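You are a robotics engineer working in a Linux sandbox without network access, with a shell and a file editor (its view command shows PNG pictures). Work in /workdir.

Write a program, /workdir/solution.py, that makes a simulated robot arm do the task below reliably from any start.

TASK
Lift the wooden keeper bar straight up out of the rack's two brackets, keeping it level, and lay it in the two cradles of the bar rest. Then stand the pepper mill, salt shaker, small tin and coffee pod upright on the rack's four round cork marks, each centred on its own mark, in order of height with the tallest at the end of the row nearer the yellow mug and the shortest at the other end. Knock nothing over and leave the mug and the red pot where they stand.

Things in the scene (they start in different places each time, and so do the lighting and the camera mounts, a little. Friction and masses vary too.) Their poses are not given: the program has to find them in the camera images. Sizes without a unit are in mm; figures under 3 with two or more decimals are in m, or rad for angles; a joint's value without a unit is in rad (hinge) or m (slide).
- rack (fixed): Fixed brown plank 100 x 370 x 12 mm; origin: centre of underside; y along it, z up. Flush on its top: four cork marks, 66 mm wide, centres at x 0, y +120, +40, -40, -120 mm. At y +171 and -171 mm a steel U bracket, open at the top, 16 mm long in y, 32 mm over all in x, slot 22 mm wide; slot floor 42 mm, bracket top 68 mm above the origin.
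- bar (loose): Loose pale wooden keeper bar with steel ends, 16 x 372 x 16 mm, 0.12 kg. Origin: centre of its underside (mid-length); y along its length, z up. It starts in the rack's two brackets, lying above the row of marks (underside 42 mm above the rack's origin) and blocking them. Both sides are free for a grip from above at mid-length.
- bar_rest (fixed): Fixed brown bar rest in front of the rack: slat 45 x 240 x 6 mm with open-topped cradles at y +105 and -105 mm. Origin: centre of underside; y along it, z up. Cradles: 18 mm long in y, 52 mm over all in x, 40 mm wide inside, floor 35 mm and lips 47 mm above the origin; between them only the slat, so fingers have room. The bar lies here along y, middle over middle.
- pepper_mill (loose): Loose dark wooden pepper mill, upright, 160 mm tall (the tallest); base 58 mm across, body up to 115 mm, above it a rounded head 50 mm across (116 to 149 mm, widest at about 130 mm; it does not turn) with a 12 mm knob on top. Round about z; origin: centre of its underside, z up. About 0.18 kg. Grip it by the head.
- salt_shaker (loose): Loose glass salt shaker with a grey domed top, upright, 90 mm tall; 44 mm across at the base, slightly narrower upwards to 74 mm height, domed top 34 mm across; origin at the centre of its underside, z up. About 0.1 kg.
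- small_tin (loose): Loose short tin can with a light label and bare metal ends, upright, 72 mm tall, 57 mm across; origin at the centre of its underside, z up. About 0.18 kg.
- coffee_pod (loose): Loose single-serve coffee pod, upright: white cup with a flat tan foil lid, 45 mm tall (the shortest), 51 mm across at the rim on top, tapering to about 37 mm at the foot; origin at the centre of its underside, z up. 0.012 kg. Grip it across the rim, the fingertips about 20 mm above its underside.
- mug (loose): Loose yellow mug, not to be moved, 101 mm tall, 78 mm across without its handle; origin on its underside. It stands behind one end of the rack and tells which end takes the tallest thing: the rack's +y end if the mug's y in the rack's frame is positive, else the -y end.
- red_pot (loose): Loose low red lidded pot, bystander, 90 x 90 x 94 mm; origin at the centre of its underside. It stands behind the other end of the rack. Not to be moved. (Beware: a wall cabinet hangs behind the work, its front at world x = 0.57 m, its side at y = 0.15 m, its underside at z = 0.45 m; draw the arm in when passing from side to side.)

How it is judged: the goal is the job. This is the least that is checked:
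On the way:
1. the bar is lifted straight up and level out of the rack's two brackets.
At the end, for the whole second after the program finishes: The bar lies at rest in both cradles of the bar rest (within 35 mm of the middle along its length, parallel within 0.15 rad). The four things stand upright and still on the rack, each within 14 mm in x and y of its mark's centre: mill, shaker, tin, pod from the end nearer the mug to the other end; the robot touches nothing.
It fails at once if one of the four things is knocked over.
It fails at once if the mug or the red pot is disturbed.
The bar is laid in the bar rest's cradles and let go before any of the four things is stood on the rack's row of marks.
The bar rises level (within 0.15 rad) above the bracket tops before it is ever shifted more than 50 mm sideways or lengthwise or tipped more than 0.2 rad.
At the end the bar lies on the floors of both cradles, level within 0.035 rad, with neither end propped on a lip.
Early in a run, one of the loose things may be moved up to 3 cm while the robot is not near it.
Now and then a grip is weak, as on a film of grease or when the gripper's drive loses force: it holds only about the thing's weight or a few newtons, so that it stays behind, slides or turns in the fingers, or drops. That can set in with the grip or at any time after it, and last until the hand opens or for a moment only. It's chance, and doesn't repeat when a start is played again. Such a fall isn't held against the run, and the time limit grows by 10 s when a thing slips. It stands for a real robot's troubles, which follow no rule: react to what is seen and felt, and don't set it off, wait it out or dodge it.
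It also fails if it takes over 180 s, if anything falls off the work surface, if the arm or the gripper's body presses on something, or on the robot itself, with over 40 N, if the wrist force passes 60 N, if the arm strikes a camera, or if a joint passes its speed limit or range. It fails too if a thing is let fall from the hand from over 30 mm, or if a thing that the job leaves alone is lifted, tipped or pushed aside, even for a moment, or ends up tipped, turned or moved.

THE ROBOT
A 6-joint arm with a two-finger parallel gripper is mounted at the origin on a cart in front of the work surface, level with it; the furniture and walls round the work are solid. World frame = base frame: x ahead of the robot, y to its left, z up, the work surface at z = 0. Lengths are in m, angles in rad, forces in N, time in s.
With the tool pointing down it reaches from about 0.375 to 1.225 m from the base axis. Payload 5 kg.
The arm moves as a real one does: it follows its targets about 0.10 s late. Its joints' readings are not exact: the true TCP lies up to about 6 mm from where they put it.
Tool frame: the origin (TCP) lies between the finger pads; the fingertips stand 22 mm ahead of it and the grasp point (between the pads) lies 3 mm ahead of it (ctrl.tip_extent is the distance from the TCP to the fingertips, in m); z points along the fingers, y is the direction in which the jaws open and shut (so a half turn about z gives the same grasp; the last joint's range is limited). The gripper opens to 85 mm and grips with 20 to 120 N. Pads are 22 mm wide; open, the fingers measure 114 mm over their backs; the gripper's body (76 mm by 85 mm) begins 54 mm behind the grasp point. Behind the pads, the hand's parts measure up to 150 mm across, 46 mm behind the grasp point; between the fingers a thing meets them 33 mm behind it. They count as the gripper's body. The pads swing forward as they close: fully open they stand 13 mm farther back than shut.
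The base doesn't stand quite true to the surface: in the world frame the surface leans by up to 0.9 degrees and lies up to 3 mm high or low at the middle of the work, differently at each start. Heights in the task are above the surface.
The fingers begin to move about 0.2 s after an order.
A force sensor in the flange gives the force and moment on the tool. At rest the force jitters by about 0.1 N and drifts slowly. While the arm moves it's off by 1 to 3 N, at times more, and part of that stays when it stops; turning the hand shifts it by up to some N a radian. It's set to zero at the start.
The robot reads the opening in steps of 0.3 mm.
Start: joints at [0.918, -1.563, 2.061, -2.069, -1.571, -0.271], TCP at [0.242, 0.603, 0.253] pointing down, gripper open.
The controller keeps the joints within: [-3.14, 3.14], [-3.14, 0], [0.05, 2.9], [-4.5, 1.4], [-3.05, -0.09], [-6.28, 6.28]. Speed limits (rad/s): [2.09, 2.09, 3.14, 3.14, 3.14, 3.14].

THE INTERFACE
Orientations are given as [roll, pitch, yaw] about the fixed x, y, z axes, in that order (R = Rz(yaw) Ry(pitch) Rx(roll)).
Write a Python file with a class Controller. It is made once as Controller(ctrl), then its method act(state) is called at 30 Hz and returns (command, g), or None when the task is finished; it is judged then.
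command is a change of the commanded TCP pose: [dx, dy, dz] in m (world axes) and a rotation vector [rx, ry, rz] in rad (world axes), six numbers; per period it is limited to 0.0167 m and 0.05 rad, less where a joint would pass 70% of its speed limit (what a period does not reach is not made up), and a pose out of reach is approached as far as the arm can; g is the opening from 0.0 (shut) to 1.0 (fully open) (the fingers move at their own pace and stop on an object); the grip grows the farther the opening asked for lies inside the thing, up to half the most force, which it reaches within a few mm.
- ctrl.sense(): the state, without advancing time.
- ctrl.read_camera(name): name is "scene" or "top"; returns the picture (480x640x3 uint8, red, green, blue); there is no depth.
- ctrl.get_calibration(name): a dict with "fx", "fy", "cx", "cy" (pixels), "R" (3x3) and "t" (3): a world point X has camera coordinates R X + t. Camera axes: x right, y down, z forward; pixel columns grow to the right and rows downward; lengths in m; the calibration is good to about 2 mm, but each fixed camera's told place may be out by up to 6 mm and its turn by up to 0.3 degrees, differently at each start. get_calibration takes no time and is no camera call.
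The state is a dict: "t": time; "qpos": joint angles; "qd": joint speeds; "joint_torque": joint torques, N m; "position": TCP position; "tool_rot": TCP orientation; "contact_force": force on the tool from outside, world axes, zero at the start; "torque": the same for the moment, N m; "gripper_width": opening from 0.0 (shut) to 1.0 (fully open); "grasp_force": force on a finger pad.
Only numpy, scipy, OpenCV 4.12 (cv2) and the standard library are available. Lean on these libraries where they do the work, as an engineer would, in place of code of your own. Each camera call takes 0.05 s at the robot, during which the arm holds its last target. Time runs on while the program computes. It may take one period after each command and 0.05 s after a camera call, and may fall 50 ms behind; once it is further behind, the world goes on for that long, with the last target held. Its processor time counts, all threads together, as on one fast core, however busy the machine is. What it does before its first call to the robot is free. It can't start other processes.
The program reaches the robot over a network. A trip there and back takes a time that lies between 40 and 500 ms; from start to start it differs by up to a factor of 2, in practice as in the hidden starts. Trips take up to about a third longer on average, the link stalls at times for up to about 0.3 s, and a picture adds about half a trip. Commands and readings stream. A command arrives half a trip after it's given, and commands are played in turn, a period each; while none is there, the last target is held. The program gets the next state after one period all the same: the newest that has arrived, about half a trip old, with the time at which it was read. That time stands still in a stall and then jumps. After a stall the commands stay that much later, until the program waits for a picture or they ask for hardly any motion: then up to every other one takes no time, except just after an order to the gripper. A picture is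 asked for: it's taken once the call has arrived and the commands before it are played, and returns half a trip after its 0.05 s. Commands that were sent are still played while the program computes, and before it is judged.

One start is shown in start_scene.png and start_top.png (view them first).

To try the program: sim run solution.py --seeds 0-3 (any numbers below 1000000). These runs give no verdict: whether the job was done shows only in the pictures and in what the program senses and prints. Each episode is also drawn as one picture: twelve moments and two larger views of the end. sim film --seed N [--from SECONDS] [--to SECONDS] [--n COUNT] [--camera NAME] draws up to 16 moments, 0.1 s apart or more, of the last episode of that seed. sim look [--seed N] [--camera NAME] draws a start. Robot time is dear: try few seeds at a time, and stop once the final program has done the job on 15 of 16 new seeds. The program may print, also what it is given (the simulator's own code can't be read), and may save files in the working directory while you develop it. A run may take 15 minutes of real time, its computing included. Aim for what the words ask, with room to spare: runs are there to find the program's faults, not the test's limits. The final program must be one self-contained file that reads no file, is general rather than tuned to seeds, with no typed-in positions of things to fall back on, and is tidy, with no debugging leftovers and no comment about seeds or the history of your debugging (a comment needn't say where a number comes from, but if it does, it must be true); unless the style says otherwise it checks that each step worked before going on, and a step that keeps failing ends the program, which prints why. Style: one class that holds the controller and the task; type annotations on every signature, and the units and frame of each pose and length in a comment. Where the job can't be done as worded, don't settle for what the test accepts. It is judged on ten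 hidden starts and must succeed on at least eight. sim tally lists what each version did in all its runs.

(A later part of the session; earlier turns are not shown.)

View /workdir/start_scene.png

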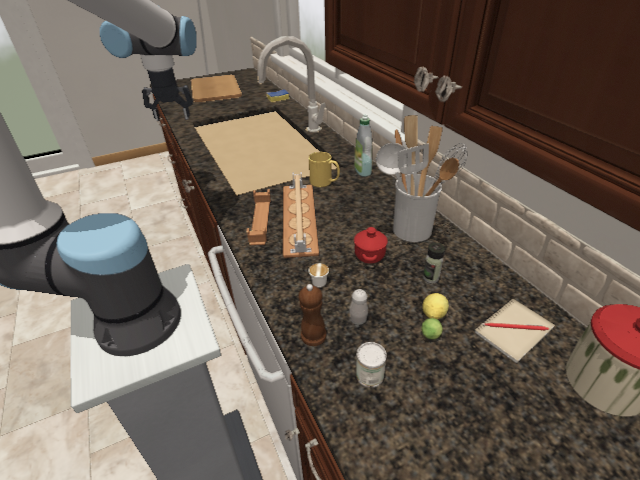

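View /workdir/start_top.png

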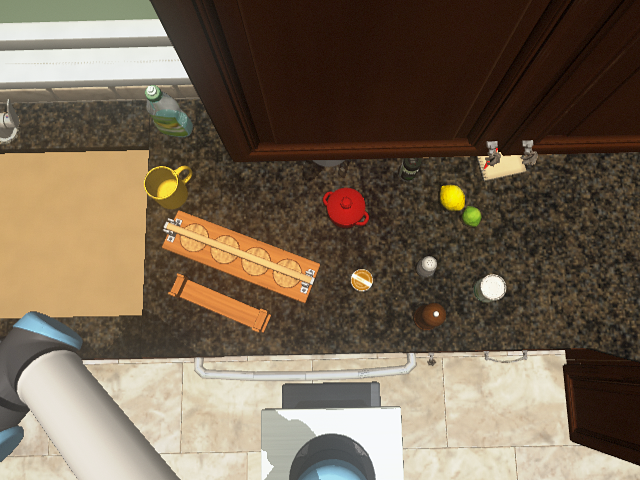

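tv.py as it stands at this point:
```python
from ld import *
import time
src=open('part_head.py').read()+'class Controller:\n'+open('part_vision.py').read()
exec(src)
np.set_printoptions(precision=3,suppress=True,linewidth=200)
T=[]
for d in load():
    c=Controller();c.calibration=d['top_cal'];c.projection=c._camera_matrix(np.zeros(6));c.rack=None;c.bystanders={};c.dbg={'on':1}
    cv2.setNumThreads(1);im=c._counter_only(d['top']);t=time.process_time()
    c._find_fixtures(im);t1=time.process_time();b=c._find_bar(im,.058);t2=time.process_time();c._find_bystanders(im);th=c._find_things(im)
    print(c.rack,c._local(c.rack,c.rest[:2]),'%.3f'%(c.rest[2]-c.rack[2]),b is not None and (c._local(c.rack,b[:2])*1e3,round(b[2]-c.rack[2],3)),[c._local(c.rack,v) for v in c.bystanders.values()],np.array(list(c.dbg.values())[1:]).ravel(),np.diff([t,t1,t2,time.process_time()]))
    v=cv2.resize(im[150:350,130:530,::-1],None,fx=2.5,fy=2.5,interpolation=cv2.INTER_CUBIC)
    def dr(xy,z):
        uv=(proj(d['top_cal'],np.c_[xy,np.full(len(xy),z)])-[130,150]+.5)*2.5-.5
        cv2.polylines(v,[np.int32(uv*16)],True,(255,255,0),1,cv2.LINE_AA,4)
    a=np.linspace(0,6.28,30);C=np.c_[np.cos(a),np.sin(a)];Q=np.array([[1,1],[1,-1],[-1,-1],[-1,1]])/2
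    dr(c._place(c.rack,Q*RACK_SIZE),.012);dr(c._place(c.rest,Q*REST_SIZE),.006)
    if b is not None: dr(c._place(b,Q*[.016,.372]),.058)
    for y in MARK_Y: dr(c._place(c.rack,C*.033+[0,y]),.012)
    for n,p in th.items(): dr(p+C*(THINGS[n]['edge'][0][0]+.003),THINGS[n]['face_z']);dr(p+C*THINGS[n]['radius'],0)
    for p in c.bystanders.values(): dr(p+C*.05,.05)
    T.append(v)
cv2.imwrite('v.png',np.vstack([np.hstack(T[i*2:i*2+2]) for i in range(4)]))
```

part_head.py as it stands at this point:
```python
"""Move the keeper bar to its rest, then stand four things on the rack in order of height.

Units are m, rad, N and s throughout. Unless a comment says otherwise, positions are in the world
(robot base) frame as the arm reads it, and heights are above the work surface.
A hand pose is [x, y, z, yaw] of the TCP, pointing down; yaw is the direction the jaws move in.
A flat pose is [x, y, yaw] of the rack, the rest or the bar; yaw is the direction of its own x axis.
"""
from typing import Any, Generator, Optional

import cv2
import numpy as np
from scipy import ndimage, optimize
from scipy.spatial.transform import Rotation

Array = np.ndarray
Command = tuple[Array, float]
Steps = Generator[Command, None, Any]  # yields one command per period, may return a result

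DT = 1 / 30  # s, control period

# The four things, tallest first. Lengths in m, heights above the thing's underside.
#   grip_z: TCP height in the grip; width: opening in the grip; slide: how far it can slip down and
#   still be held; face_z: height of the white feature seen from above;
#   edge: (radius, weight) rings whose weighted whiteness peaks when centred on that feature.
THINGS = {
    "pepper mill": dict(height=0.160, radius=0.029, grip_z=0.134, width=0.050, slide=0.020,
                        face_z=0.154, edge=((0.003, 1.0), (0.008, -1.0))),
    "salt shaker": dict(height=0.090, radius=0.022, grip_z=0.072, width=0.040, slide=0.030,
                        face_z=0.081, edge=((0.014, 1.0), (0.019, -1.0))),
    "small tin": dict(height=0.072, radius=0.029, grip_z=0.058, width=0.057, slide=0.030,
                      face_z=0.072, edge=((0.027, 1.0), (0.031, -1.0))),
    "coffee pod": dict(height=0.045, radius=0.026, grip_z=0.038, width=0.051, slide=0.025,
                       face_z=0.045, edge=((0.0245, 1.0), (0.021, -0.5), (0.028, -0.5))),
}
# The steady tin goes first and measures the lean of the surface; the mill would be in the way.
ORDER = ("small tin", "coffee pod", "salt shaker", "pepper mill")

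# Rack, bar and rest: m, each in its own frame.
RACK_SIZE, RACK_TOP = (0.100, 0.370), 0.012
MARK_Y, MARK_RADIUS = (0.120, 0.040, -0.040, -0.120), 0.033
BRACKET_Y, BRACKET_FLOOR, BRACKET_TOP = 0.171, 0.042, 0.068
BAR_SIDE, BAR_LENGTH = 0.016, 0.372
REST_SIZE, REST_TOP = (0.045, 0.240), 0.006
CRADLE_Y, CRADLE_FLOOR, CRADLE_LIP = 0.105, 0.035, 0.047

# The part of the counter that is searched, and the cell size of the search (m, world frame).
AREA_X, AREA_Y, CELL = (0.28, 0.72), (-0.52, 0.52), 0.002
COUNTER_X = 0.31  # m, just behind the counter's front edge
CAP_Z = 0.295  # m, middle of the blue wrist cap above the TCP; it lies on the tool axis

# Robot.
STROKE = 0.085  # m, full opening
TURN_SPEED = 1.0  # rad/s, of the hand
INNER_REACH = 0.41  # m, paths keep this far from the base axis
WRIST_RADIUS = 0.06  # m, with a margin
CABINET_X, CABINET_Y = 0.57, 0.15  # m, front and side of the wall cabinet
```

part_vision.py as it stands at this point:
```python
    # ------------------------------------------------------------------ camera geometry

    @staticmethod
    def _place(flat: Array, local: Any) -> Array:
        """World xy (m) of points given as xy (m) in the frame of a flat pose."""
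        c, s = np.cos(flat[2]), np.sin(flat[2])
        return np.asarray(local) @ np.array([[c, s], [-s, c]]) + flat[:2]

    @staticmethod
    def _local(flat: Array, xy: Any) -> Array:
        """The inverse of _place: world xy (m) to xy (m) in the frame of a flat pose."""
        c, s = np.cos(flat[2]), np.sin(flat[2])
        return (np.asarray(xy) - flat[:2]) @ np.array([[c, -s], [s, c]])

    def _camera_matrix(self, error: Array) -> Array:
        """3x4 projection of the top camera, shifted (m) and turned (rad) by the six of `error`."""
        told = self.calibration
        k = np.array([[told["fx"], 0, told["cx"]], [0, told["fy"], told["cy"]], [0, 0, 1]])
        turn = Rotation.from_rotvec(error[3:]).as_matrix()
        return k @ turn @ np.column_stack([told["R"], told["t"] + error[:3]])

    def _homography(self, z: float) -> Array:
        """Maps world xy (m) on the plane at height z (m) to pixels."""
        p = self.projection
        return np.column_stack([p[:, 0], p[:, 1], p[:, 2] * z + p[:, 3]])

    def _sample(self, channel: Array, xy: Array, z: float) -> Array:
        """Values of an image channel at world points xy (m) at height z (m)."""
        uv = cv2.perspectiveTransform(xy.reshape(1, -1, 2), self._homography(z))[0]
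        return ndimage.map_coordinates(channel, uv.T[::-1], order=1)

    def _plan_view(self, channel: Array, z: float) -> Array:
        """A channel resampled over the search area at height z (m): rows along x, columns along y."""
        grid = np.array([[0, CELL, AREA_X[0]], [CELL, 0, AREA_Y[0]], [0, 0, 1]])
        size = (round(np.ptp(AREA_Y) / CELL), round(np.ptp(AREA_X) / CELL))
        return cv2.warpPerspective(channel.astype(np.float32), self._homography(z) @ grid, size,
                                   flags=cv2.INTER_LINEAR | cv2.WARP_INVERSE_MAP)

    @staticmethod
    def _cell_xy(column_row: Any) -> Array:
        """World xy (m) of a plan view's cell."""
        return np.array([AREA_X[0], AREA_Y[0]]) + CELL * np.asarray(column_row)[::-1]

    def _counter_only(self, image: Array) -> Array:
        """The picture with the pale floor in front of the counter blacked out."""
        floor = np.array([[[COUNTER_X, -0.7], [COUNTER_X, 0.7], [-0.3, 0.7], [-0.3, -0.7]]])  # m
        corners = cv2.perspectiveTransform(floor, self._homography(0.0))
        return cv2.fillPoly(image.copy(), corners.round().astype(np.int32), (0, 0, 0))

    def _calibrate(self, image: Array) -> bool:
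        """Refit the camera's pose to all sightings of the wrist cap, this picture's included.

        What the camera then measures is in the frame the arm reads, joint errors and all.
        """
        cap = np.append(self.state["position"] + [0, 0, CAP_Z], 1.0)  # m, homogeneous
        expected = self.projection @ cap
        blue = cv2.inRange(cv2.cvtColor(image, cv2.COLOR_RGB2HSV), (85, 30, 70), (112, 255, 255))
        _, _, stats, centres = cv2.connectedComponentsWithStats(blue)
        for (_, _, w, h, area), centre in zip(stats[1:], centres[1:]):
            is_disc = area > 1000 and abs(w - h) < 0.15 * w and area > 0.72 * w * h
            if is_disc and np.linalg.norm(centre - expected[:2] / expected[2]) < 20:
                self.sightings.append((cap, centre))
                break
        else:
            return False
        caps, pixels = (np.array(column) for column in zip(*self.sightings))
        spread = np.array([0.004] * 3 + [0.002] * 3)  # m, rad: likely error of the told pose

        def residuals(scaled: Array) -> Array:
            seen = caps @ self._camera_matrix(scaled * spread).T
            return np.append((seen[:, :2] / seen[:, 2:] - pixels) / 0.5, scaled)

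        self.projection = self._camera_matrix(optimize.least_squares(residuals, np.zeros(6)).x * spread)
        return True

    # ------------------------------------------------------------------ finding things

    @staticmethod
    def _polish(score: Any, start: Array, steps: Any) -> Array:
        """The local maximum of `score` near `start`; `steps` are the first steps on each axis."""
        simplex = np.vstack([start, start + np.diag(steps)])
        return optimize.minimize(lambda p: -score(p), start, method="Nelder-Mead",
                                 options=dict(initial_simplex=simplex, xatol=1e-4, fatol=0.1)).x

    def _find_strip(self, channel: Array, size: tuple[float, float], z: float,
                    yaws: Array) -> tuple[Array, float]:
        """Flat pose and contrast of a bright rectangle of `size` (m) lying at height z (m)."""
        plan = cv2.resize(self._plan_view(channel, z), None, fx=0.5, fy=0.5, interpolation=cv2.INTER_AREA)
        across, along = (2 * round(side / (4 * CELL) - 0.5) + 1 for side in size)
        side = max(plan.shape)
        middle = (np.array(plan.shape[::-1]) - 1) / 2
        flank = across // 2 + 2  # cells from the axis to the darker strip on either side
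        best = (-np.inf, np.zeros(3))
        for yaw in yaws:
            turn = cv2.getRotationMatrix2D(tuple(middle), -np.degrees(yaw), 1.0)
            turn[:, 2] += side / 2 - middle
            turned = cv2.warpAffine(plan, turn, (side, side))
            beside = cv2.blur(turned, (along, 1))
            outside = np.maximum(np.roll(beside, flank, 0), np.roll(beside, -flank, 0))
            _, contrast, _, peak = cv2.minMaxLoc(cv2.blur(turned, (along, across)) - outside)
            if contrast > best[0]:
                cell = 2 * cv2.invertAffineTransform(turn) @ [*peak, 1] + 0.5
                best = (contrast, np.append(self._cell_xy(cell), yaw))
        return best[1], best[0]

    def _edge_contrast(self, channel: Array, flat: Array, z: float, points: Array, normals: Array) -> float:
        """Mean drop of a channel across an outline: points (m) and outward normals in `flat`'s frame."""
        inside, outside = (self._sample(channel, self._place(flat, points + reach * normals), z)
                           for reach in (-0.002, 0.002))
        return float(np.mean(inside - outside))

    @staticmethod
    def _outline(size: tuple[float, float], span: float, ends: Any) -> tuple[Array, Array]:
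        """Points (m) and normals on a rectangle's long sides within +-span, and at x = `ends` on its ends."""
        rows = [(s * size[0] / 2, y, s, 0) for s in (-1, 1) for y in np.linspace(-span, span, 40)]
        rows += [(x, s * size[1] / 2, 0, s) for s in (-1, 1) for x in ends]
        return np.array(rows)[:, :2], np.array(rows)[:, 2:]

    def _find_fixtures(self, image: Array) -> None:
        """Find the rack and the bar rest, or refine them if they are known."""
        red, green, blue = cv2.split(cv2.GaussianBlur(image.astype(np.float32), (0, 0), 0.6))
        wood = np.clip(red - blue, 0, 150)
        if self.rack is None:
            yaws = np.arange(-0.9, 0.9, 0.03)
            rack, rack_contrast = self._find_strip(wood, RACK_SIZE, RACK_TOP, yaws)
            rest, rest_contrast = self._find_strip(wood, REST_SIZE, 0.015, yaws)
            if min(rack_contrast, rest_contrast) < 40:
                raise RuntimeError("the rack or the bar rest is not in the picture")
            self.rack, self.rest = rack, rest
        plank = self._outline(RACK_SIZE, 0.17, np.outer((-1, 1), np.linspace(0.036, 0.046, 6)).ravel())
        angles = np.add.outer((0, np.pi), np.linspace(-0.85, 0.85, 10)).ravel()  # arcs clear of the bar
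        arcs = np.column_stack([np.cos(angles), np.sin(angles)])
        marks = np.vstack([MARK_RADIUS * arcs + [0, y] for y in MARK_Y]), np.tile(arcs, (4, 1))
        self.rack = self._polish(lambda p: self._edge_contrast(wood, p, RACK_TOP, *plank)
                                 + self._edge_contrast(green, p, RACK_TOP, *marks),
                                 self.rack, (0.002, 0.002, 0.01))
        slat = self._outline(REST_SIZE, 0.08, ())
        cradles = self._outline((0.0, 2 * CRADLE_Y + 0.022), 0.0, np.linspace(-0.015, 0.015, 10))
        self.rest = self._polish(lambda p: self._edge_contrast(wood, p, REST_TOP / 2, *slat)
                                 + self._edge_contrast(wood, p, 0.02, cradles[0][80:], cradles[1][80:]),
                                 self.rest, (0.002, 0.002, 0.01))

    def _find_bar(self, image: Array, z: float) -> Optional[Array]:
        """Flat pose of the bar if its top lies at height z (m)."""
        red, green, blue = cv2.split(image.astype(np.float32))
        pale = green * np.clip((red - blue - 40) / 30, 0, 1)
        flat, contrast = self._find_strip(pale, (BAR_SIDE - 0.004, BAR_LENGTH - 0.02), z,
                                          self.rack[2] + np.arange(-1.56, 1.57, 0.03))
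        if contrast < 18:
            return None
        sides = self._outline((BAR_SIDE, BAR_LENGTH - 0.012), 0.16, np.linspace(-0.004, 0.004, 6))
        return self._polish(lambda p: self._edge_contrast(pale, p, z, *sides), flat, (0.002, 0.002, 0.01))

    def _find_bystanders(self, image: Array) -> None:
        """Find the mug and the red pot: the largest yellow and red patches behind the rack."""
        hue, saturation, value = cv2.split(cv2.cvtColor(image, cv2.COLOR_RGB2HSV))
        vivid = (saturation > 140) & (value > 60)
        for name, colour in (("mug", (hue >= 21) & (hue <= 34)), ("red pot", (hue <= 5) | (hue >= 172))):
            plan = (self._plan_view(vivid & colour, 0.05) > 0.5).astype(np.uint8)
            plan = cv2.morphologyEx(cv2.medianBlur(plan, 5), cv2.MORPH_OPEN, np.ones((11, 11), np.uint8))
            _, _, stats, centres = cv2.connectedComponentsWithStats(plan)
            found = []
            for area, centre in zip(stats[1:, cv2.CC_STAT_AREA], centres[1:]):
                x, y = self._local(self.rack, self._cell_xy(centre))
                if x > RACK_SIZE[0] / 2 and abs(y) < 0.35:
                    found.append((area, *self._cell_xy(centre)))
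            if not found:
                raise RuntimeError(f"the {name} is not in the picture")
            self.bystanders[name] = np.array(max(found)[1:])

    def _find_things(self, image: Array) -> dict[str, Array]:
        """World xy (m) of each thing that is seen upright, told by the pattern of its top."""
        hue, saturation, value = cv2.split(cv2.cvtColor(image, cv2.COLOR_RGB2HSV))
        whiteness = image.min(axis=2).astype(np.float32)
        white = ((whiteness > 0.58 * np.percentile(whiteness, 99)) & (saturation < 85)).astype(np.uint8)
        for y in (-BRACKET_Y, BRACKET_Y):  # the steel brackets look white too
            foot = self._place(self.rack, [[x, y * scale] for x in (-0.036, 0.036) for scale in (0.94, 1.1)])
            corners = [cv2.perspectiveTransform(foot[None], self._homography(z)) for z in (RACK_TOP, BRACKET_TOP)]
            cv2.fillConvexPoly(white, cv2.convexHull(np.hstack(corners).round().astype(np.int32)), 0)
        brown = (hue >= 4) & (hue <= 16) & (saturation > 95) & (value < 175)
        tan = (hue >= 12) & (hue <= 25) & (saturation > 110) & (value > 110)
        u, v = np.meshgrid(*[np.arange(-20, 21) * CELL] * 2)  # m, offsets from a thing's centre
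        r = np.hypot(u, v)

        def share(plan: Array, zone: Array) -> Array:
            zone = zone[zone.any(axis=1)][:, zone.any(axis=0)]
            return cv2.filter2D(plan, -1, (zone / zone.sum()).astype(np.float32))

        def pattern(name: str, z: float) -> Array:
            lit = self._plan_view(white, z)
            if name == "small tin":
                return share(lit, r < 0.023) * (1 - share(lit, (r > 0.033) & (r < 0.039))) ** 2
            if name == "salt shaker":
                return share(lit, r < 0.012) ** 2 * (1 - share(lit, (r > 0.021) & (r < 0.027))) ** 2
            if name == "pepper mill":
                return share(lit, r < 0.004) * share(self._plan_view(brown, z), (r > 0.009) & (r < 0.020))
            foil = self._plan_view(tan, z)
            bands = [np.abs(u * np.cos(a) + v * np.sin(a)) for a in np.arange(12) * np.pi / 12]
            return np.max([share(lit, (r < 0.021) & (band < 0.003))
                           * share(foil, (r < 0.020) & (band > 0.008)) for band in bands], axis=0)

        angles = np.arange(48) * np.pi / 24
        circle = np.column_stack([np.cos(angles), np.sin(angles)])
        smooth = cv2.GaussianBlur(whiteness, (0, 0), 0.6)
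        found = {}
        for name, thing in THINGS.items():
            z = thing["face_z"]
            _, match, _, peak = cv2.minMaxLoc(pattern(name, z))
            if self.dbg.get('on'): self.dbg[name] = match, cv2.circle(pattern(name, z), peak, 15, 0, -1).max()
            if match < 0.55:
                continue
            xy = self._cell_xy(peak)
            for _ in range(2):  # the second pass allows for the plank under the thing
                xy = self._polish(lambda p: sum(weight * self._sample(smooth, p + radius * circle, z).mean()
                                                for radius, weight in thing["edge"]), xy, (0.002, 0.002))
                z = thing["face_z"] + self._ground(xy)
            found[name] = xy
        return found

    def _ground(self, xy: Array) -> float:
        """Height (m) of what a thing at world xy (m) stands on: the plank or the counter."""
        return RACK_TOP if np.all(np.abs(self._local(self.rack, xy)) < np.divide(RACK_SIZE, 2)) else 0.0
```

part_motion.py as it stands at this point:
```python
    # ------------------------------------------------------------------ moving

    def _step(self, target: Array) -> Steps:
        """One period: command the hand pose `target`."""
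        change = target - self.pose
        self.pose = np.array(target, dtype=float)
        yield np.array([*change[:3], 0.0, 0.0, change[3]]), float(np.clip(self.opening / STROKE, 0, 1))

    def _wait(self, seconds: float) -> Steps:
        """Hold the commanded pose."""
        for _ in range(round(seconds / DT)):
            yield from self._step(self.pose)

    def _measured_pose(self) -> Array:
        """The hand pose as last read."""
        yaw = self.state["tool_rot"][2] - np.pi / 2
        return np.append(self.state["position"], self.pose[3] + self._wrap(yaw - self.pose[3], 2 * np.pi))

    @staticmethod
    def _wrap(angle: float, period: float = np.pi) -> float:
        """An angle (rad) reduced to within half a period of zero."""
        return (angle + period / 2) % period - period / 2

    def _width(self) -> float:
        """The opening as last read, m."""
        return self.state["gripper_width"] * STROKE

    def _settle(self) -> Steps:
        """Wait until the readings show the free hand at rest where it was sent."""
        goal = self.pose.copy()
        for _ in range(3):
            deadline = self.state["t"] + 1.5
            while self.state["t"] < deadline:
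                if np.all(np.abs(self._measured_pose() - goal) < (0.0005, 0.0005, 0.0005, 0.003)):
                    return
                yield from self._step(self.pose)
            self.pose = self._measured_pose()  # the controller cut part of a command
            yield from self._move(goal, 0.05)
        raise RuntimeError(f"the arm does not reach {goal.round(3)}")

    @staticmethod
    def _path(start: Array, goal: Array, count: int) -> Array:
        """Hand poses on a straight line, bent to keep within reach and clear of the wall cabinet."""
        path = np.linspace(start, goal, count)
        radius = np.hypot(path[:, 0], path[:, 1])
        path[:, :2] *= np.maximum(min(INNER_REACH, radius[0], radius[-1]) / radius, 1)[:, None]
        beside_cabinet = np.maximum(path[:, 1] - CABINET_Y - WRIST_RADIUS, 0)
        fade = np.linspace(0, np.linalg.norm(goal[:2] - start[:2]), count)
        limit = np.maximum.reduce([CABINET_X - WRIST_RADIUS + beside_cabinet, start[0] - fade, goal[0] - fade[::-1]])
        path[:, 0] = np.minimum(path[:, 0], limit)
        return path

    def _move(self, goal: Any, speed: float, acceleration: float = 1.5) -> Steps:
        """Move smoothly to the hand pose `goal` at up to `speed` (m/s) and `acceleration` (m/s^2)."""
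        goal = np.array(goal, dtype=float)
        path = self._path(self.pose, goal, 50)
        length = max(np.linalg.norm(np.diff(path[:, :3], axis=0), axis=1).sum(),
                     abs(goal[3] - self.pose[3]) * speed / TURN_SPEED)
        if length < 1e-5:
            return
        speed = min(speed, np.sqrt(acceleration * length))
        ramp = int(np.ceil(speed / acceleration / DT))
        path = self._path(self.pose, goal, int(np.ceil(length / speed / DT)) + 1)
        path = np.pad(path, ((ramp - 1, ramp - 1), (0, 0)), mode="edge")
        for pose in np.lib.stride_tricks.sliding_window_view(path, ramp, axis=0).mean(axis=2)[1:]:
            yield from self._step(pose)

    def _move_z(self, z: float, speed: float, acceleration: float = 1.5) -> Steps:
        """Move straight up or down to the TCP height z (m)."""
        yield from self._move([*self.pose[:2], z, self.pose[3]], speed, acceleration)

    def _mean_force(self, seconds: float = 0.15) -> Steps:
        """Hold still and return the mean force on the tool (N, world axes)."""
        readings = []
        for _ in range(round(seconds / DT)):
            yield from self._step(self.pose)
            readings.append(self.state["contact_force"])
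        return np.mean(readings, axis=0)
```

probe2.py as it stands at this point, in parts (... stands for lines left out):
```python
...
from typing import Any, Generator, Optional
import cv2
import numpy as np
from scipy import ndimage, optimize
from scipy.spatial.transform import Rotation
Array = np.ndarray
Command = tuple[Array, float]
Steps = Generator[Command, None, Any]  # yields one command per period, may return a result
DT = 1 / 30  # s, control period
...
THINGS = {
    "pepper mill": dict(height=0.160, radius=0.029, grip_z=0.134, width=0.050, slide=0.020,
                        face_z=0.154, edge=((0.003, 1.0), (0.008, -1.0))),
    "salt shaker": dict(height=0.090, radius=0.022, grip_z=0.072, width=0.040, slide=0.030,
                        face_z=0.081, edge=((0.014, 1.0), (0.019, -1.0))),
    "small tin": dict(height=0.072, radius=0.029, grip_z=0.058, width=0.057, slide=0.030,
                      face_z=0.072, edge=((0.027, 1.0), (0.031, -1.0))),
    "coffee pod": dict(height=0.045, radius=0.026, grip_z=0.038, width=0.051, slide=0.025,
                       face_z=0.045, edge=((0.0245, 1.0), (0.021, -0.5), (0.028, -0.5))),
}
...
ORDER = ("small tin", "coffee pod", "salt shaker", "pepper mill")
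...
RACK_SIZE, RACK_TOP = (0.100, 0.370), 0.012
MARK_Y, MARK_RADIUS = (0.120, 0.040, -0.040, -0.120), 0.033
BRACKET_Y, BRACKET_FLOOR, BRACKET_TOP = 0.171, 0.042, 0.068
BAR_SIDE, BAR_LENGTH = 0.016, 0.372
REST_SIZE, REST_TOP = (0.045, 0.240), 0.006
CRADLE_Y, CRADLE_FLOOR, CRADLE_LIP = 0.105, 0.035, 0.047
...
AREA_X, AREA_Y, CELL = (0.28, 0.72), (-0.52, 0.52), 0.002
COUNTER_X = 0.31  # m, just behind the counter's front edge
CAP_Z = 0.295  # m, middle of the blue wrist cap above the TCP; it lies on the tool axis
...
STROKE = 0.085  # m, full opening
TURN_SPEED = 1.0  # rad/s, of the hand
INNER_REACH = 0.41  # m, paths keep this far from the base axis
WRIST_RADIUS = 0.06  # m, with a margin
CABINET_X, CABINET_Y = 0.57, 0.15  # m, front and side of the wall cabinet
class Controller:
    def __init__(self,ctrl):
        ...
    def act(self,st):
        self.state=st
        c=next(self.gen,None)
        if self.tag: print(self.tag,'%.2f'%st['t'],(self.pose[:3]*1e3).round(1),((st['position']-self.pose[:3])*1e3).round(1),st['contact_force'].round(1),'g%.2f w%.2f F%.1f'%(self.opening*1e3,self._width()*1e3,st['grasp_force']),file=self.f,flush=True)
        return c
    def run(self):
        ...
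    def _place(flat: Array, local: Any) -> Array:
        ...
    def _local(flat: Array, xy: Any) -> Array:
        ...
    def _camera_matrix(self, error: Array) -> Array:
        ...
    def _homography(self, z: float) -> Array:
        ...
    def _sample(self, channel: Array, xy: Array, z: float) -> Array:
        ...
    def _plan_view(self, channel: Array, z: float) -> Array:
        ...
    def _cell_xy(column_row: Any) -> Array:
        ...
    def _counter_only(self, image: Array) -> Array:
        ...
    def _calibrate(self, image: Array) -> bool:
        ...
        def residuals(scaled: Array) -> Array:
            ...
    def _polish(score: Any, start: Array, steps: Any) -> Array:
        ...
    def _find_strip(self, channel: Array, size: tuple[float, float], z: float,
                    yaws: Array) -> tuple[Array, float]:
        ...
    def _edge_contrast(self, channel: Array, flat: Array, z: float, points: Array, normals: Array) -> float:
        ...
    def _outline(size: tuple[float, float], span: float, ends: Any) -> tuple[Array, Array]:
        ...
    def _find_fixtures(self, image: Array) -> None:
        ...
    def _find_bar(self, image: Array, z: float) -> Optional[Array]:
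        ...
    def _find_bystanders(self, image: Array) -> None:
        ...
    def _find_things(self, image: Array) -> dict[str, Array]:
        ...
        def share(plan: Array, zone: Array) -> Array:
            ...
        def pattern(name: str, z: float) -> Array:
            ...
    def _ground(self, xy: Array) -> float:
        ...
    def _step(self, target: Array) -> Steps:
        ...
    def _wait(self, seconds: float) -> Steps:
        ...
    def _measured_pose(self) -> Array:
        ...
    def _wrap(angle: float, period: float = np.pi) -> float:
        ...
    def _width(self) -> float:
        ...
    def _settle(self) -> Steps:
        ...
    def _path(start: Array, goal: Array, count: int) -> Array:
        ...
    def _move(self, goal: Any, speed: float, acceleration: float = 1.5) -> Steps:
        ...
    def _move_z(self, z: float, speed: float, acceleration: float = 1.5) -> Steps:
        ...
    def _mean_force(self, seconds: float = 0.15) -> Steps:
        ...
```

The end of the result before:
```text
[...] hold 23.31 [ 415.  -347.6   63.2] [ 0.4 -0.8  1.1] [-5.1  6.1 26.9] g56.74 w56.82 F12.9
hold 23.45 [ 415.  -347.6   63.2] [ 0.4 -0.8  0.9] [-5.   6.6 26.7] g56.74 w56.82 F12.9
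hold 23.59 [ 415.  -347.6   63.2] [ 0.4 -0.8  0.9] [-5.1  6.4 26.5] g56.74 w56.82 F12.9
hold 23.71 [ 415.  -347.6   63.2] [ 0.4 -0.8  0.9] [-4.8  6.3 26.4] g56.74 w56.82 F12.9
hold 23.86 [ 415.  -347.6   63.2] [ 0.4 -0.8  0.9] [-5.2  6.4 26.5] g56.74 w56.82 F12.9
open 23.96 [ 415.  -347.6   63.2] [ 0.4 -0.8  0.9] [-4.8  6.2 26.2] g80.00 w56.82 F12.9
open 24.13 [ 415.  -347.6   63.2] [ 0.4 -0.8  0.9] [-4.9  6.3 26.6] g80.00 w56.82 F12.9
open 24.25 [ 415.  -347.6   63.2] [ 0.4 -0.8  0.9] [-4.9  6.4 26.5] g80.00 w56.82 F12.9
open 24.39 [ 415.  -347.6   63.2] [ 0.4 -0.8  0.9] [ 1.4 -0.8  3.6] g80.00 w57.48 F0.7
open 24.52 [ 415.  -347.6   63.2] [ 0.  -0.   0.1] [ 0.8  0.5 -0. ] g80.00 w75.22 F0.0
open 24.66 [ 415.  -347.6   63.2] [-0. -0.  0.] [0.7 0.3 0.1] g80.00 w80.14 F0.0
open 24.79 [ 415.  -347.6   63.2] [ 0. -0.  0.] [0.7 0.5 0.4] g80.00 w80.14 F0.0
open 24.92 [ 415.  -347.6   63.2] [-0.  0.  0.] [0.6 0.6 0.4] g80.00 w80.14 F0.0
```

```bash
cd /workdir; cat >> part_head.py <<'E'
# The open hand as boxes: half size along the jaws, half size across them, underside above the TCP (m).
HAND = ((0.057, 0.014, -0.022), (0.075, 0.020, 0.015), (0.045, 0.042, 0.050), (0.050, 0.050, 0.110))
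TIP = 0.022  # m, fingertips below the TCP
SIDE_STIFFNESS = 10e3  # N/m, of the arm
GRIP_STIFFNESS = 45e3  # N of pad force per m of opening asked inside a thing
LIGHT_GRIP = 7.0  # N on a pad: holds every thing, yet lets it slide when it meets the ground
FREE_SPEED, CARRY_SPEED, VERTICAL_SPEED = 0.42, 0.32, 0.25  # m/s
MAX_LEAN = 0.016  # rad, of the surface
ON_MARK = 0.007  # m, along either axis of the rack; a thing farther off its mark is set again
MAX_TRIES = 4  # for each of the five moves


E
cat > part_task.py <<'E'
class Controller:
    """Looks, does the first move that is still undone, and looks again, until the job is finished."""

    def __init__(self, ctrl: Any) -> None:
        cv2.setNumThreads(1)
        self.ctrl = ctrl
        self.state = ctrl.sense()
        self.calibration = ctrl.get_calibration("top")
        self.projection = self._camera_matrix(np.zeros(6))  # world (m) to pixels
        self.sightings: list[tuple[Array, Array]] = []  # wrist cap: world position (m), pixel
        self.pose = np.zeros(4)  # commanded hand pose
        self.pose = self._measured_pose()
        self.lookout = self.pose.copy()  # hand pose in which the arm hides nothing
        self.opening = STROKE  # m, commanded
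        self.image = np.zeros(0)  # last picture from the lookout
        self.rack: Optional[Array] = None  # flat pose
        self.rest: Optional[Array] = None  # flat pose
        self.bar: Optional[Array] = None  # flat pose
        self.things: dict[str, Array] = {}  # world xy (m)
        self.bystanders: dict[str, Array] = {}  # world xy (m)
        self.leans: list[float] = []  # rise of the surface along world y (m/m), one per thing set down
        self.dbg = {}
        self.steps = self._run()

    def act(self, state: dict[str, Any]) -> Optional[Command]:
        """The next command, or None once the job is done or given up."""
        self.state = state
        try:
            return next(self.steps, None)
        except RuntimeError as reason:
            print(f"Giving up at {state['t']:.1f} s: {reason}")
            return None

    # ------------------------------------------------------------------ the job

    def _run(self) -> Steps:
        """The whole job; every move is checked in the picture that follows it."""
        tries = dict.fromkeys(("bar", *ORDER), 0)
        while True:
            yield from self._look()
            name = self._next_move()
            if name is None:
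                print(f"Done at {self.state['t']:.1f} s: the bar is in its rest, the things are on their marks.")
                return
            if tries[name] == MAX_TRIES:
                raise RuntimeError(f"the {name} is still not in its place after {MAX_TRIES} tries")
            tries[name] += 1
            yield from self._move_bar() if name == "bar" else self._move_thing(name)

    def _next_move(self) -> Optional[str]:
        """Name of the first thing that is not yet in its place."""
        if self.bar is None:
            raise RuntimeError("the bar is not in the picture")
        x, y = self._local(self.rest, self.bar[:2])
        if abs(x) + CRADLE_Y * abs(self._wrap(self.bar[2] - self.rest[2])) > 0.011 or abs(y) > 0.025:
            return "bar"
        for name in ORDER:
            if name not in self.things:
                raise RuntimeError(f"the {name} is not seen standing anywhere")
        for name in ORDER:
            if np.abs(self._local(self.rack, self.things[name]) - self._mark(name)).max() > ON_MARK:
                return name
        return None

    def _mark(self, name: str) -> Array:
        """Centre (m, rack frame) of the mark that a thing belongs on."""
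        mug_end = np.sign(self._local(self.rack, self.bystanders["mug"])[1])
        return np.array([0.0, mug_end * MARK_Y[list(THINGS).index(name)]])

    def _look(self) -> Steps:
        """Take the arm out of the view and find everything."""
        self.opening = STROKE
        if self.rack is not None:
            yield from self._travel(self.lookout, FREE_SPEED)
            yield from self._wait(0.1)
        self.image = self._counter_only(self.ctrl.read_camera("top"))
        self._find_fixtures(self.image)
        if not self.bystanders:
            self._find_bystanders(self.image)
        self.bar = self._find_bar(self.image)
        self.things = self._find_things(self.image)

    def _sight_wrist(self) -> Steps:
        """Check the camera against the arm here, and correct all positions by what is learnt."""
        yield from self._settle()
        before = {z: self._homography(z) for z in (0.0, 0.05, 0.1)}
        if not self._calibrate(self.ctrl.read_camera("top")):
            print("The wrist cap was not seen; going on with the camera as it is.")

    def _move_bar(self) -> Steps:
        """Lift the bar straight up, carry it over the rest and lay it in the cradles."""
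        underside = self._bar_height(self.bar)
        yaw = self.rack[2] + self._wrap(self.bar[2] - self.rack[2])
        yield from self._travel([*self.bar[:2], 0.14, yaw], FREE_SPEED, "bar")
        yield from self._sight_wrist()
        z = underside + self._level(self.bar) + BAR_GRIP_Z
        self.opening = 0.045
        yield from self._move([*self.bar[:2], self.pose[2], yaw], FREE_SPEED)
        yield from self._move_z(z, VERTICAL_SPEED)
        yield from self._settle()
        free = yield from self._mean_force()
        jaws = np.array([np.cos(yaw), np.sin(yaw), 0.0, 0.0])
        for self.opening in (BAR_SIDE + 0.005, BAR_SIDE - 0.005):  # give way to the brackets while closing
            yield from self._await_fingers()
            push = (yield from self._mean_force()) - free
            yield from self._move(self.pose + jaws * (push @ jaws[:3]) / SIDE_STIFFNESS, 0.02)
        if not self._is_firm(BAR_SIDE):
            print("No firm grip on the bar.")
            yield from self._let_go(0.045)
            return
        hang = z - underside  # m, TCP above the bar's underside
        clear = BRACKET_TOP + BAR_SLIDE + 0.01 + hang
        over_rest = [*self.rest[:2], clear, self.rest[2]]
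        yield from self._deliver("bar", over_rest, CRADLE_FLOOR + hang, BAR_SLIDE, 0.005, 0.010)
        yield from self._let_go(0.045)

    def _move_thing(self, name: str) -> Steps:
        """Pick a thing up from wherever it stands and stand it on its mark."""
        thing = THINGS[name]
        xy = self.things[name]
        z = thing["grip_z"] + self._ground(xy) + self._level(xy)
        yaw = self._clear_yaw(name, xy, z, self.rack[2])
        yield from self._travel([*xy, z - thing["grip_z"] + thing["height"] + 0.045, yaw], FREE_SPEED, name)
        yield from self._sight_wrist()
        xy = self.things[name]
        yield from self._move([*xy, self.pose[2], yaw], FREE_SPEED)
        yield from self._move_z(z, VERTICAL_SPEED, 1.0)
        self.opening = thing["width"] - 0.005
        yield from self._await_fingers()
        if not self._is_firm(thing["width"]):
            print(f"No firm grip on the {name}.")
            yield from self._let_go(STROKE)
            return
        mark = self._place(self.rack, self._mark(name))
        level_z = z - self._ground(xy) + RACK_TOP  # m, TCP height at touchdown if nothing leaned
        touch_z = level_z + self._level(mark) - self._level(xy)
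        goal = np.array([*mark, touch_z, self._clear_yaw(name, mark, touch_z, self.rack[2])])
        load = (thing["radius"], thing["radius"], -thing["grip_z"] - thing["slide"])
        doubt = 0.004 + np.linalg.norm(mark - xy) * MAX_LEAN * (0.3 if self.leans else 1.0)  # m
        goal[2] = max(self._safe_height(goal, (*HAND, load), name), touch_z + thing["slide"] + doubt)
        touched = yield from self._deliver(name, goal, touch_z, thing["slide"], doubt, thing["touch_speed"])
        if touched is not None and abs(mark[1] - xy[1]) > 0.15:
            lean = (touched - level_z) / (mark[1] - xy[1])
            if abs(lean) < 1.3 * MAX_LEAN:  # more than that means the thing slid in the fingers
                self.leans.append(lean)
        yield from self._let_go(thing["width"] + 0.026)

    def _level(self, xy: Array) -> float:
        """World z (m) of the surface at world xy (m), as far as it has been felt."""
        return float(np.median(self.leans)) * xy[1] if self.leans else 0.0

    # ------------------------------------------------------------------ gripping and setting down

    def _await_fingers(self) -> Steps:
        """Wait until the fingers have reached the opening asked for, or have stopped on something."""
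        start, widths = self._width(), {}
        deadline = self.state["t"] + 2.0
        while self.state["t"] < deadline:
            yield from self._step(self.pose)
            widths[self.state["t"]] = self._width()
            last = list(widths.values())[-4:]
            stopped = len(last) == 4 and np.ptp(last) < 0.0004 and abs(last[-1] - start) > 0.001
            if stopped or abs(last[-1] - self.opening) < 0.0007:
                return

    def _is_firm(self, width: float) -> bool:
        """Whether the pads press hard on something of about this width (m)."""
        return self.state["grasp_force"] > 20 and abs(self._width() - width) < 0.004

    def _while_held(self, steps: Steps) -> Steps:
        """Run `steps`, breaking off if the fingers come up empty; returns whether they still hold."""
        empty = 0
        for command in steps:
            yield command
            shut = self.state["grasp_force"] < 0.3 and self._width() < self.opening + 0.0007
            empty = empty + 1 if shut else 0
            if empty > 3:
                return False
        return True

    def _deliver(self, name: str, above: Any, touch_z: float, slide: float, doubt: float, speed: float) -> Steps:
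        """Lift the load, carry it to the hand pose `above` and lower it until it is felt to stand.

        It should stand at TCP height touch_z +- doubt (m), or up to `slide` (m) higher if it has
        slipped. Returns the TCP height (m) at which it did, or None.
        """
        def carry() -> Steps:
            yield from self._move_z(above[2], VERTICAL_SPEED, 0.8)
            yield from self._move(above, CARRY_SPEED, 0.8)
            yield from self._move_z(touch_z + slide + doubt, VERTICAL_SPEED, 0.8)
            yield from self._ease_grip()

        if not (yield from self._while_held(carry())):
            print(f"The {name} slipped out of the fingers.")
            return None
        return (yield from self._feel_down(touch_z - doubt, speed))

    def _ease_grip(self) -> Steps:
        """Lighten the grip, so that the stiff arm cannot press the load hard on the ground."""
        self.opening = self._width() + 0.0004
        for _ in range(5):
            yield from self._await_orders()
            excess = self.state["grasp_force"] - LIGHT_GRIP
            if excess > 1.5:
                self.opening += excess / GRIP_STIFFNESS
            if excess < 6:
                return

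    def _await_orders(self) -> Steps:
        """Wait until the readings show the effect of the last order to the gripper."""
        until = self.state["t"] + 0.75
        while self.state["t"] < until:
            yield from self._step(self.pose)

    def _feel_down(self, lowest_z: float, speed: float) -> Steps:
        """Sink at `speed` (m/s) until the ground pushes back; returns that TCP height (m), or None."""
        free = (yield from self._mean_force())[2]
        while True:
            while self.state["contact_force"][2] - free < 3.0:
                z = self.state["position"][2]
                if z < lowest_z + 0.0005:
                    return None
                # Never lead the readings by much, so that a stalled link stops the descent.
                target = max(self.pose[2] - speed * DT, min(z - 0.45 * speed, self.pose[2]), lowest_z)
                yield from self._step(np.array([*self.pose[:2], target, self.pose[3]]))
            touched = self.state["position"][2]
            push = (yield from self._mean_force(0.25))[2] - free
            if push > 2.5:
                return touched

    def _let_go(self, opening: float) -> Steps:
        """Open the fingers to `opening` (m) and draw them straight up, clear of what they held."""
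        self.opening = opening
        yield from self._await_fingers()
        yield from self._move_z(self.pose[2] + 0.065, VERTICAL_SPEED)

    # ------------------------------------------------------------------ keeping clear

    def _obstacles(self, skip: str) -> Array:
        """Everything but `skip` as upright cylinders: rows of world x, y, radius, height (m)."""
        rows = [(*xy, 0.065, 0.102) for xy in self.bystanders.values()]
        rows += [(*xy, THINGS[name]["radius"], THINGS[name]["height"] + self._ground(xy))
                 for name, xy in self.things.items() if name != skip]
        rows += [(*self._place(self.rack, (x, y)), 0.009, BRACKET_TOP)
                 for x in (-0.01, 0.01) for y in (-BRACKET_Y, BRACKET_Y)]
        rows += [(*self._place(self.rest, (0, y)), 0.027, CRADLE_LIP) for y in (-CRADLE_Y, CRADLE_Y)]
        if self.bar is not None and skip != "bar":
            rows += [(*self._place(self.bar, (0, y)), 0.012, BRACKET_FLOOR + BAR_SIDE)
                     for y in np.linspace(-0.18, 0.18, 19)]
        return np.array(rows)

    def _gaps(self, pose: Array, box: tuple[float, float, float], obstacles: Array) -> Array:
        """Sideways distance (m) from one box of the hand at a hand pose to each obstacle."""
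        outside = np.abs(self._local(pose[[0, 1, 3]], obstacles[:, :2])) - box[:2]
        return np.linalg.norm(np.maximum(outside, 0), axis=1) - obstacles[:, 2]

    def _clear_yaw(self, name: str, xy: Array, z: float, preferred: float) -> float:
        """The yaw (rad) nearest `preferred` that leaves the hand room with its TCP at xy, z (m)."""
        obstacles = self._obstacles(name)

        def room(yaw: float) -> float:
            pose = np.array([*xy, z, yaw])
            return min(self._gaps(pose, box, obstacles)[obstacles[:, 3] > z + box[2] - 0.015].min(initial=0.025)
                       for box in HAND)

        turns = np.linspace(-np.pi / 2, np.pi / 2, 25)
        return preferred + max(turns, key=lambda turn: room(preferred + turn) - 0.004 * abs(turn))

    def _safe_height(self, goal: Array, boxes: Any, skip: str) -> float:
        """The lowest TCP height (m) at which `boxes` pass over everything on the way to `goal`."""
        obstacles = self._obstacles(skip)
        return max(obstacles[self._gaps(pose, box, obstacles) < 0.018, 3].max(initial=RACK_TOP) + 0.018 - box[2]
                   for pose in self._path(self.pose, goal, 60) for box in boxes)

    def _travel(self, goal: Any, speed: float, skip: str = "") -> Steps:
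        """Take the empty hand over everything to the x, y and yaw of `goal`, at its height or above."""
        goal = np.array(goal, dtype=float)
        safe = self._safe_height(goal, HAND, "")
        if self.pose[2] < safe:
            yield from self._move_z(safe, VERTICAL_SPEED)
        goal[2] = max(goal[2], safe)
        yield from self._move(goal, speed)

E
python3 - <<'E'
s=open('part_head.py').read()
for k,v in (('face_z=0.154',.008),('face_z=0.081',.006),('face_z=0.072',.010),('face_z=0.045',.010)):
    s=s.replace(k,f'touch_speed={v:.3f}, '+k)
s=s.replace('grip_z=0.134','grip_z=0.138').replace('grip_z=0.072','grip_z=0.074').replace('grip_z=0.058','grip_z=0.060')
s=s.replace("REST_SIZE, REST_TOP =","BAR_GRIP_Z, BAR_SLIDE = 0.012, 0.022  # as grip_z and slide above\nREST_SIZE, REST_TOP =")
s=s.replace('COUNTER_X = 0.31','COUNTER_X = 0.295')
open('part_head.py','w').write(s)

s=open('part_task.py').read()
s=s.replace('''        before = {z: self._homography(z) for z in (0.0, 0.05, 0.1)}
        if not self._calibrate(self.ctrl.read_camera("top")):
            print("The wrist cap was not seen; going on with the camera as it is.")
''','''        before = self.projection
        if not self._calibrate(self.ctrl.read_camera("top")):
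            print("The wrist cap was not seen; going on with the camera as it is.")
            return

        def again(xy: Array, z: float) -> Array:
            point = np.linalg.solve(self._homography(z), before @ [*xy, z, 1.0])
            return point[:2] / point[2]

        for flat, z in ((self.rack, RACK_TOP), (self.rest, REST_TOP), (self.bar, BRACKET_FLOOR + BAR_SIDE)):
            ahead = again(self._place(flat, (0.1, 0.0)), z)
            flat[:2] = again(flat[:2], z)
            flat[2] = np.arctan2(ahead[1] - flat[1], ahead[0] - flat[0])
        self.things = {name: again(xy, THINGS[name]["face_z"]) for name, xy in self.things.items()}
''')
s=s.replace('''        self._find_fixtures(self.image)
        if not self.bystanders:
''','''        if self.rack is None:
            self._find_fixtures(self.image)
''')
s=s.replace("self.image = self._counter","image = self._counter").replace("(self.image)","(image)").replace('        self.image = np.zeros(0)  # last picture from the lookout\n','')
s=s.replace(', skip: str = "") -> Steps',') -> Steps').replace('FREE_SPEED, "bar")','FREE_SPEED)').replace('FREE_SPEED, name)','FREE_SPEED)')
open('part_task.py','w').write(s)

s=open('part_vision.py').read()
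a=s.index('    def _find_bar(');b=s.index('    def _find_bystanders')
s=s[:a]+'''    def _find_bar(self, image: Array) -> Optional[Array]:
        """Flat pose of the bar, wherever it lies."""
        red, green, blue = cv2.split(image.astype(np.float32))
        pale = green * np.clip((red - blue - 40) / 30, 0, 1)
        z = BRACKET_FLOOR + BAR_SIDE
        flat, contrast = self._find_strip(pale, (BAR_SIDE - 0.004, BAR_LENGTH - 0.02), z,
                                          self.rack[2] + np.arange(-52, 53) * 0.03)
        if contrast < 18:
            return None
        sides = self._outline((BAR_SIDE, BAR_LENGTH - 0.012), 0.16, np.linspace(-0.004, 0.004, 6))
        for _ in range(2):  # the second pass allows for what the bar lies on
            flat = self._polish(lambda p: self._edge_contrast(pale, p, z, *sides), flat, (0.002, 0.002, 0.01))
            z = self._bar_height(flat) + BAR_SIDE
        return flat

    def _bar_height(self, flat: Array) -> float:
        """Height (m) of the middle of the bar's underside if it lies on the fixtures in this flat pose."""
        along = np.arange(-46.5, 47) * 0.004  # m
        points = self._place(flat, np.outer(along, (0, 1)))
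        (rack_x, rack_y), (rest_x, rest_y) = (np.abs(self._local(f, points)).T for f in (self.rack, self.rest))
        bracket, cradle = np.abs(rack_y - BRACKET_Y) < 0.008, np.abs(rest_y - CRADLE_Y) < 0.009
        support = np.select(
            [bracket & (rack_x < 0.007), bracket & (rack_x < 0.022), cradle & (rest_x < 0.014),
             cradle & (rest_x < 0.032), (rack_x < 0.055) & (rack_y < 0.185), (rest_x < 0.028) & (rest_y < 0.12)],
            [BRACKET_FLOOR, BRACKET_TOP, CRADLE_FLOOR, CRADLE_LIP, RACK_TOP, REST_TOP])
        left, right = along[along < 0, None], along[along > 0]
        spans = (support[along < 0, None] * right - support[along > 0] * left) / (right - left)
        return float(spans.max())

'''+s[b:]
open('part_vision.py','w').write(s)
E
cat > dev_tail.py <<'E'

import pickle, os, time
_C=Controller
class Controller(_C):
    def __init__(s,ctrl):
        s.id='%d_%d'%(time.time()%1e6,os.getpid()); s.f=open(f'/workdir/logs/{s.id}.log','w'); s.tag=''; s.pics=[]
        super().__init__(ctrl); print('id',s.id)
    def act(s,st):
        c=super().act(st)
        print(s.tag,'%.2f'%st['t'],(s.pose*1e3).round(1),((st['position']-s.pose[:3])*1e3).round(1),st['contact_force'].round(1),'g%.2f w%.2f F%.1f'%(s.opening*1e3,s._width()*1e3,st['grasp_force']),file=s.f,flush=True)
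        s.pk=max(getattr(s,'pk',0),np.linalg.norm(st['contact_force']))
        return c
    def _counter_only(s,im):
        s.pics.append((im,s.projection,s.state['t'],s.calibration,None if s.rack is None else (s.rack.copy(),s.rest.copy()))); pickle.dump(s.pics,open(f'/workdir/logs/{s.id}.pkl','wb'))
        return super()._counter_only(im)
    def _next_move(s):
        r=lambda v:np.round(np.array(v)*1e3,1).tolist()
        o=[(n[:6],r(s._local(s.rack,p)-s._mark(n))) for n,p in s.things.items() if s._ground(p)]
        print('%.1f'%s.state['t'],'bar',None if s.bar is None else r([*s._local(s.rest,s.bar[:2]),s.bar[2]-s.rest[2]]),*o,'miss',[n for n in THINGS if n not in s.things])
        return super()._next_move()
    def _ease_grip(s):
        s.tag='ease'; s.w1=s._width(); s.F1=s.state['grasp_force']; s.te=s.state['t']; yield from super()._ease_grip(); s.te=s.state['t']-s.te; s.tag='feel'
    def _deliver(s,name,above,tz,*a,**k):
        s.tag='carry'; w0=s._width(); F0=s.state['grasp_force']; s.w1=s.F1=s.te=0; p0=s.pk; s.pk=0
        r=yield from super()._deliver(name,above,tz,*a,**k)
        yield from s._wait(0)
        print('   %s w %.1f F %.0f -> w %.1f F %.0f; ease %.1fs F %.1f; carry z %.0f touch %s peak before %.0f touch %.0f'%(name,w0*1e3,F0,s.w1*1e3,s.F1,s.te,s.state['grasp_force'],above[2]*1e3,None if r is None else round((r-tz)*1e3,1),p0,s.pk)); s.tag='-'; s.pk=0
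        return r
E
cat > build.sh <<'E'
cd /workdir; mkdir -p logs; cat part_head.py part_task.py part_motion.py part_vision.py | python3 -c "import sys;print(sys.stdin.read().rstrip())" > solution.py; cat solution.py dev_tail.py > dev.py
E
sh build.sh; time sim run dev.py --seeds 1
```

```text
seed 1: ran (82.71 s, 1.2 s of it while the program computed)
  peaks (forces smoothed over 0.04 s; joint_speed as a share of its limit): {'wrist_N': 21.67, 'joint_speed': 0.55}
  printed:
    id 221742_1555
    0.0 bar [120.1, 14.2, -4.2] miss []
    The bar slipped out of the fingers.
       bar w 15.4 F 31 -> w 0.0 F 0; ease 0.0s F 0.0; carry z 112 touch None peak before 4 touch 3
    8.9 bar [117.6, 14.4, -0.7] miss []
       bar w 15.1 F 61 -> w 15.1 F 61; ease 1.6s F 8.0; carry z 112 touch 1.0 peak before 39 touch 16
    23.3 bar [-1.6, 0.4, -0.5] miss []
       small tin w 55.8 F 62 -> w 55.8 F 64; ease 1.5s F 9.4; carry z 268 touch -1.6 peak before 44 touch 20
    42.8 bar [-1.6, 0.6, -0.5] ('small ', [-0.8, -3.1]) miss []
    No firm grip on the coffee pod.
    52.5 bar [-1.6, 0.6, -0.4] ('small ', [-0.8, -3.2]) miss []
    No firm grip on the coffee pod.
    62.0 bar [-1.6, 0.6, -0.5] ('small ', [-0.8, -3.2]) miss []
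    No firm grip on the coffee pod.
    71.6 bar [-1.6, 0.6, -0.5] ('small ', [-0.7, -3.2]) miss []
    No firm grip on the coffee pod.
    80.7 bar [-1.7, 0.5, -0.5] ('small ', [-0.8, -3.1]) miss []
    Giving up at 80.7 s: the coffee pod is still not in its place after 4 tries
seed 1 drawn, picture: /workdir/pics/film_16_1.png
1 run

real	4m40.358s
user	0m0.078s
sys	0m0.032s
```

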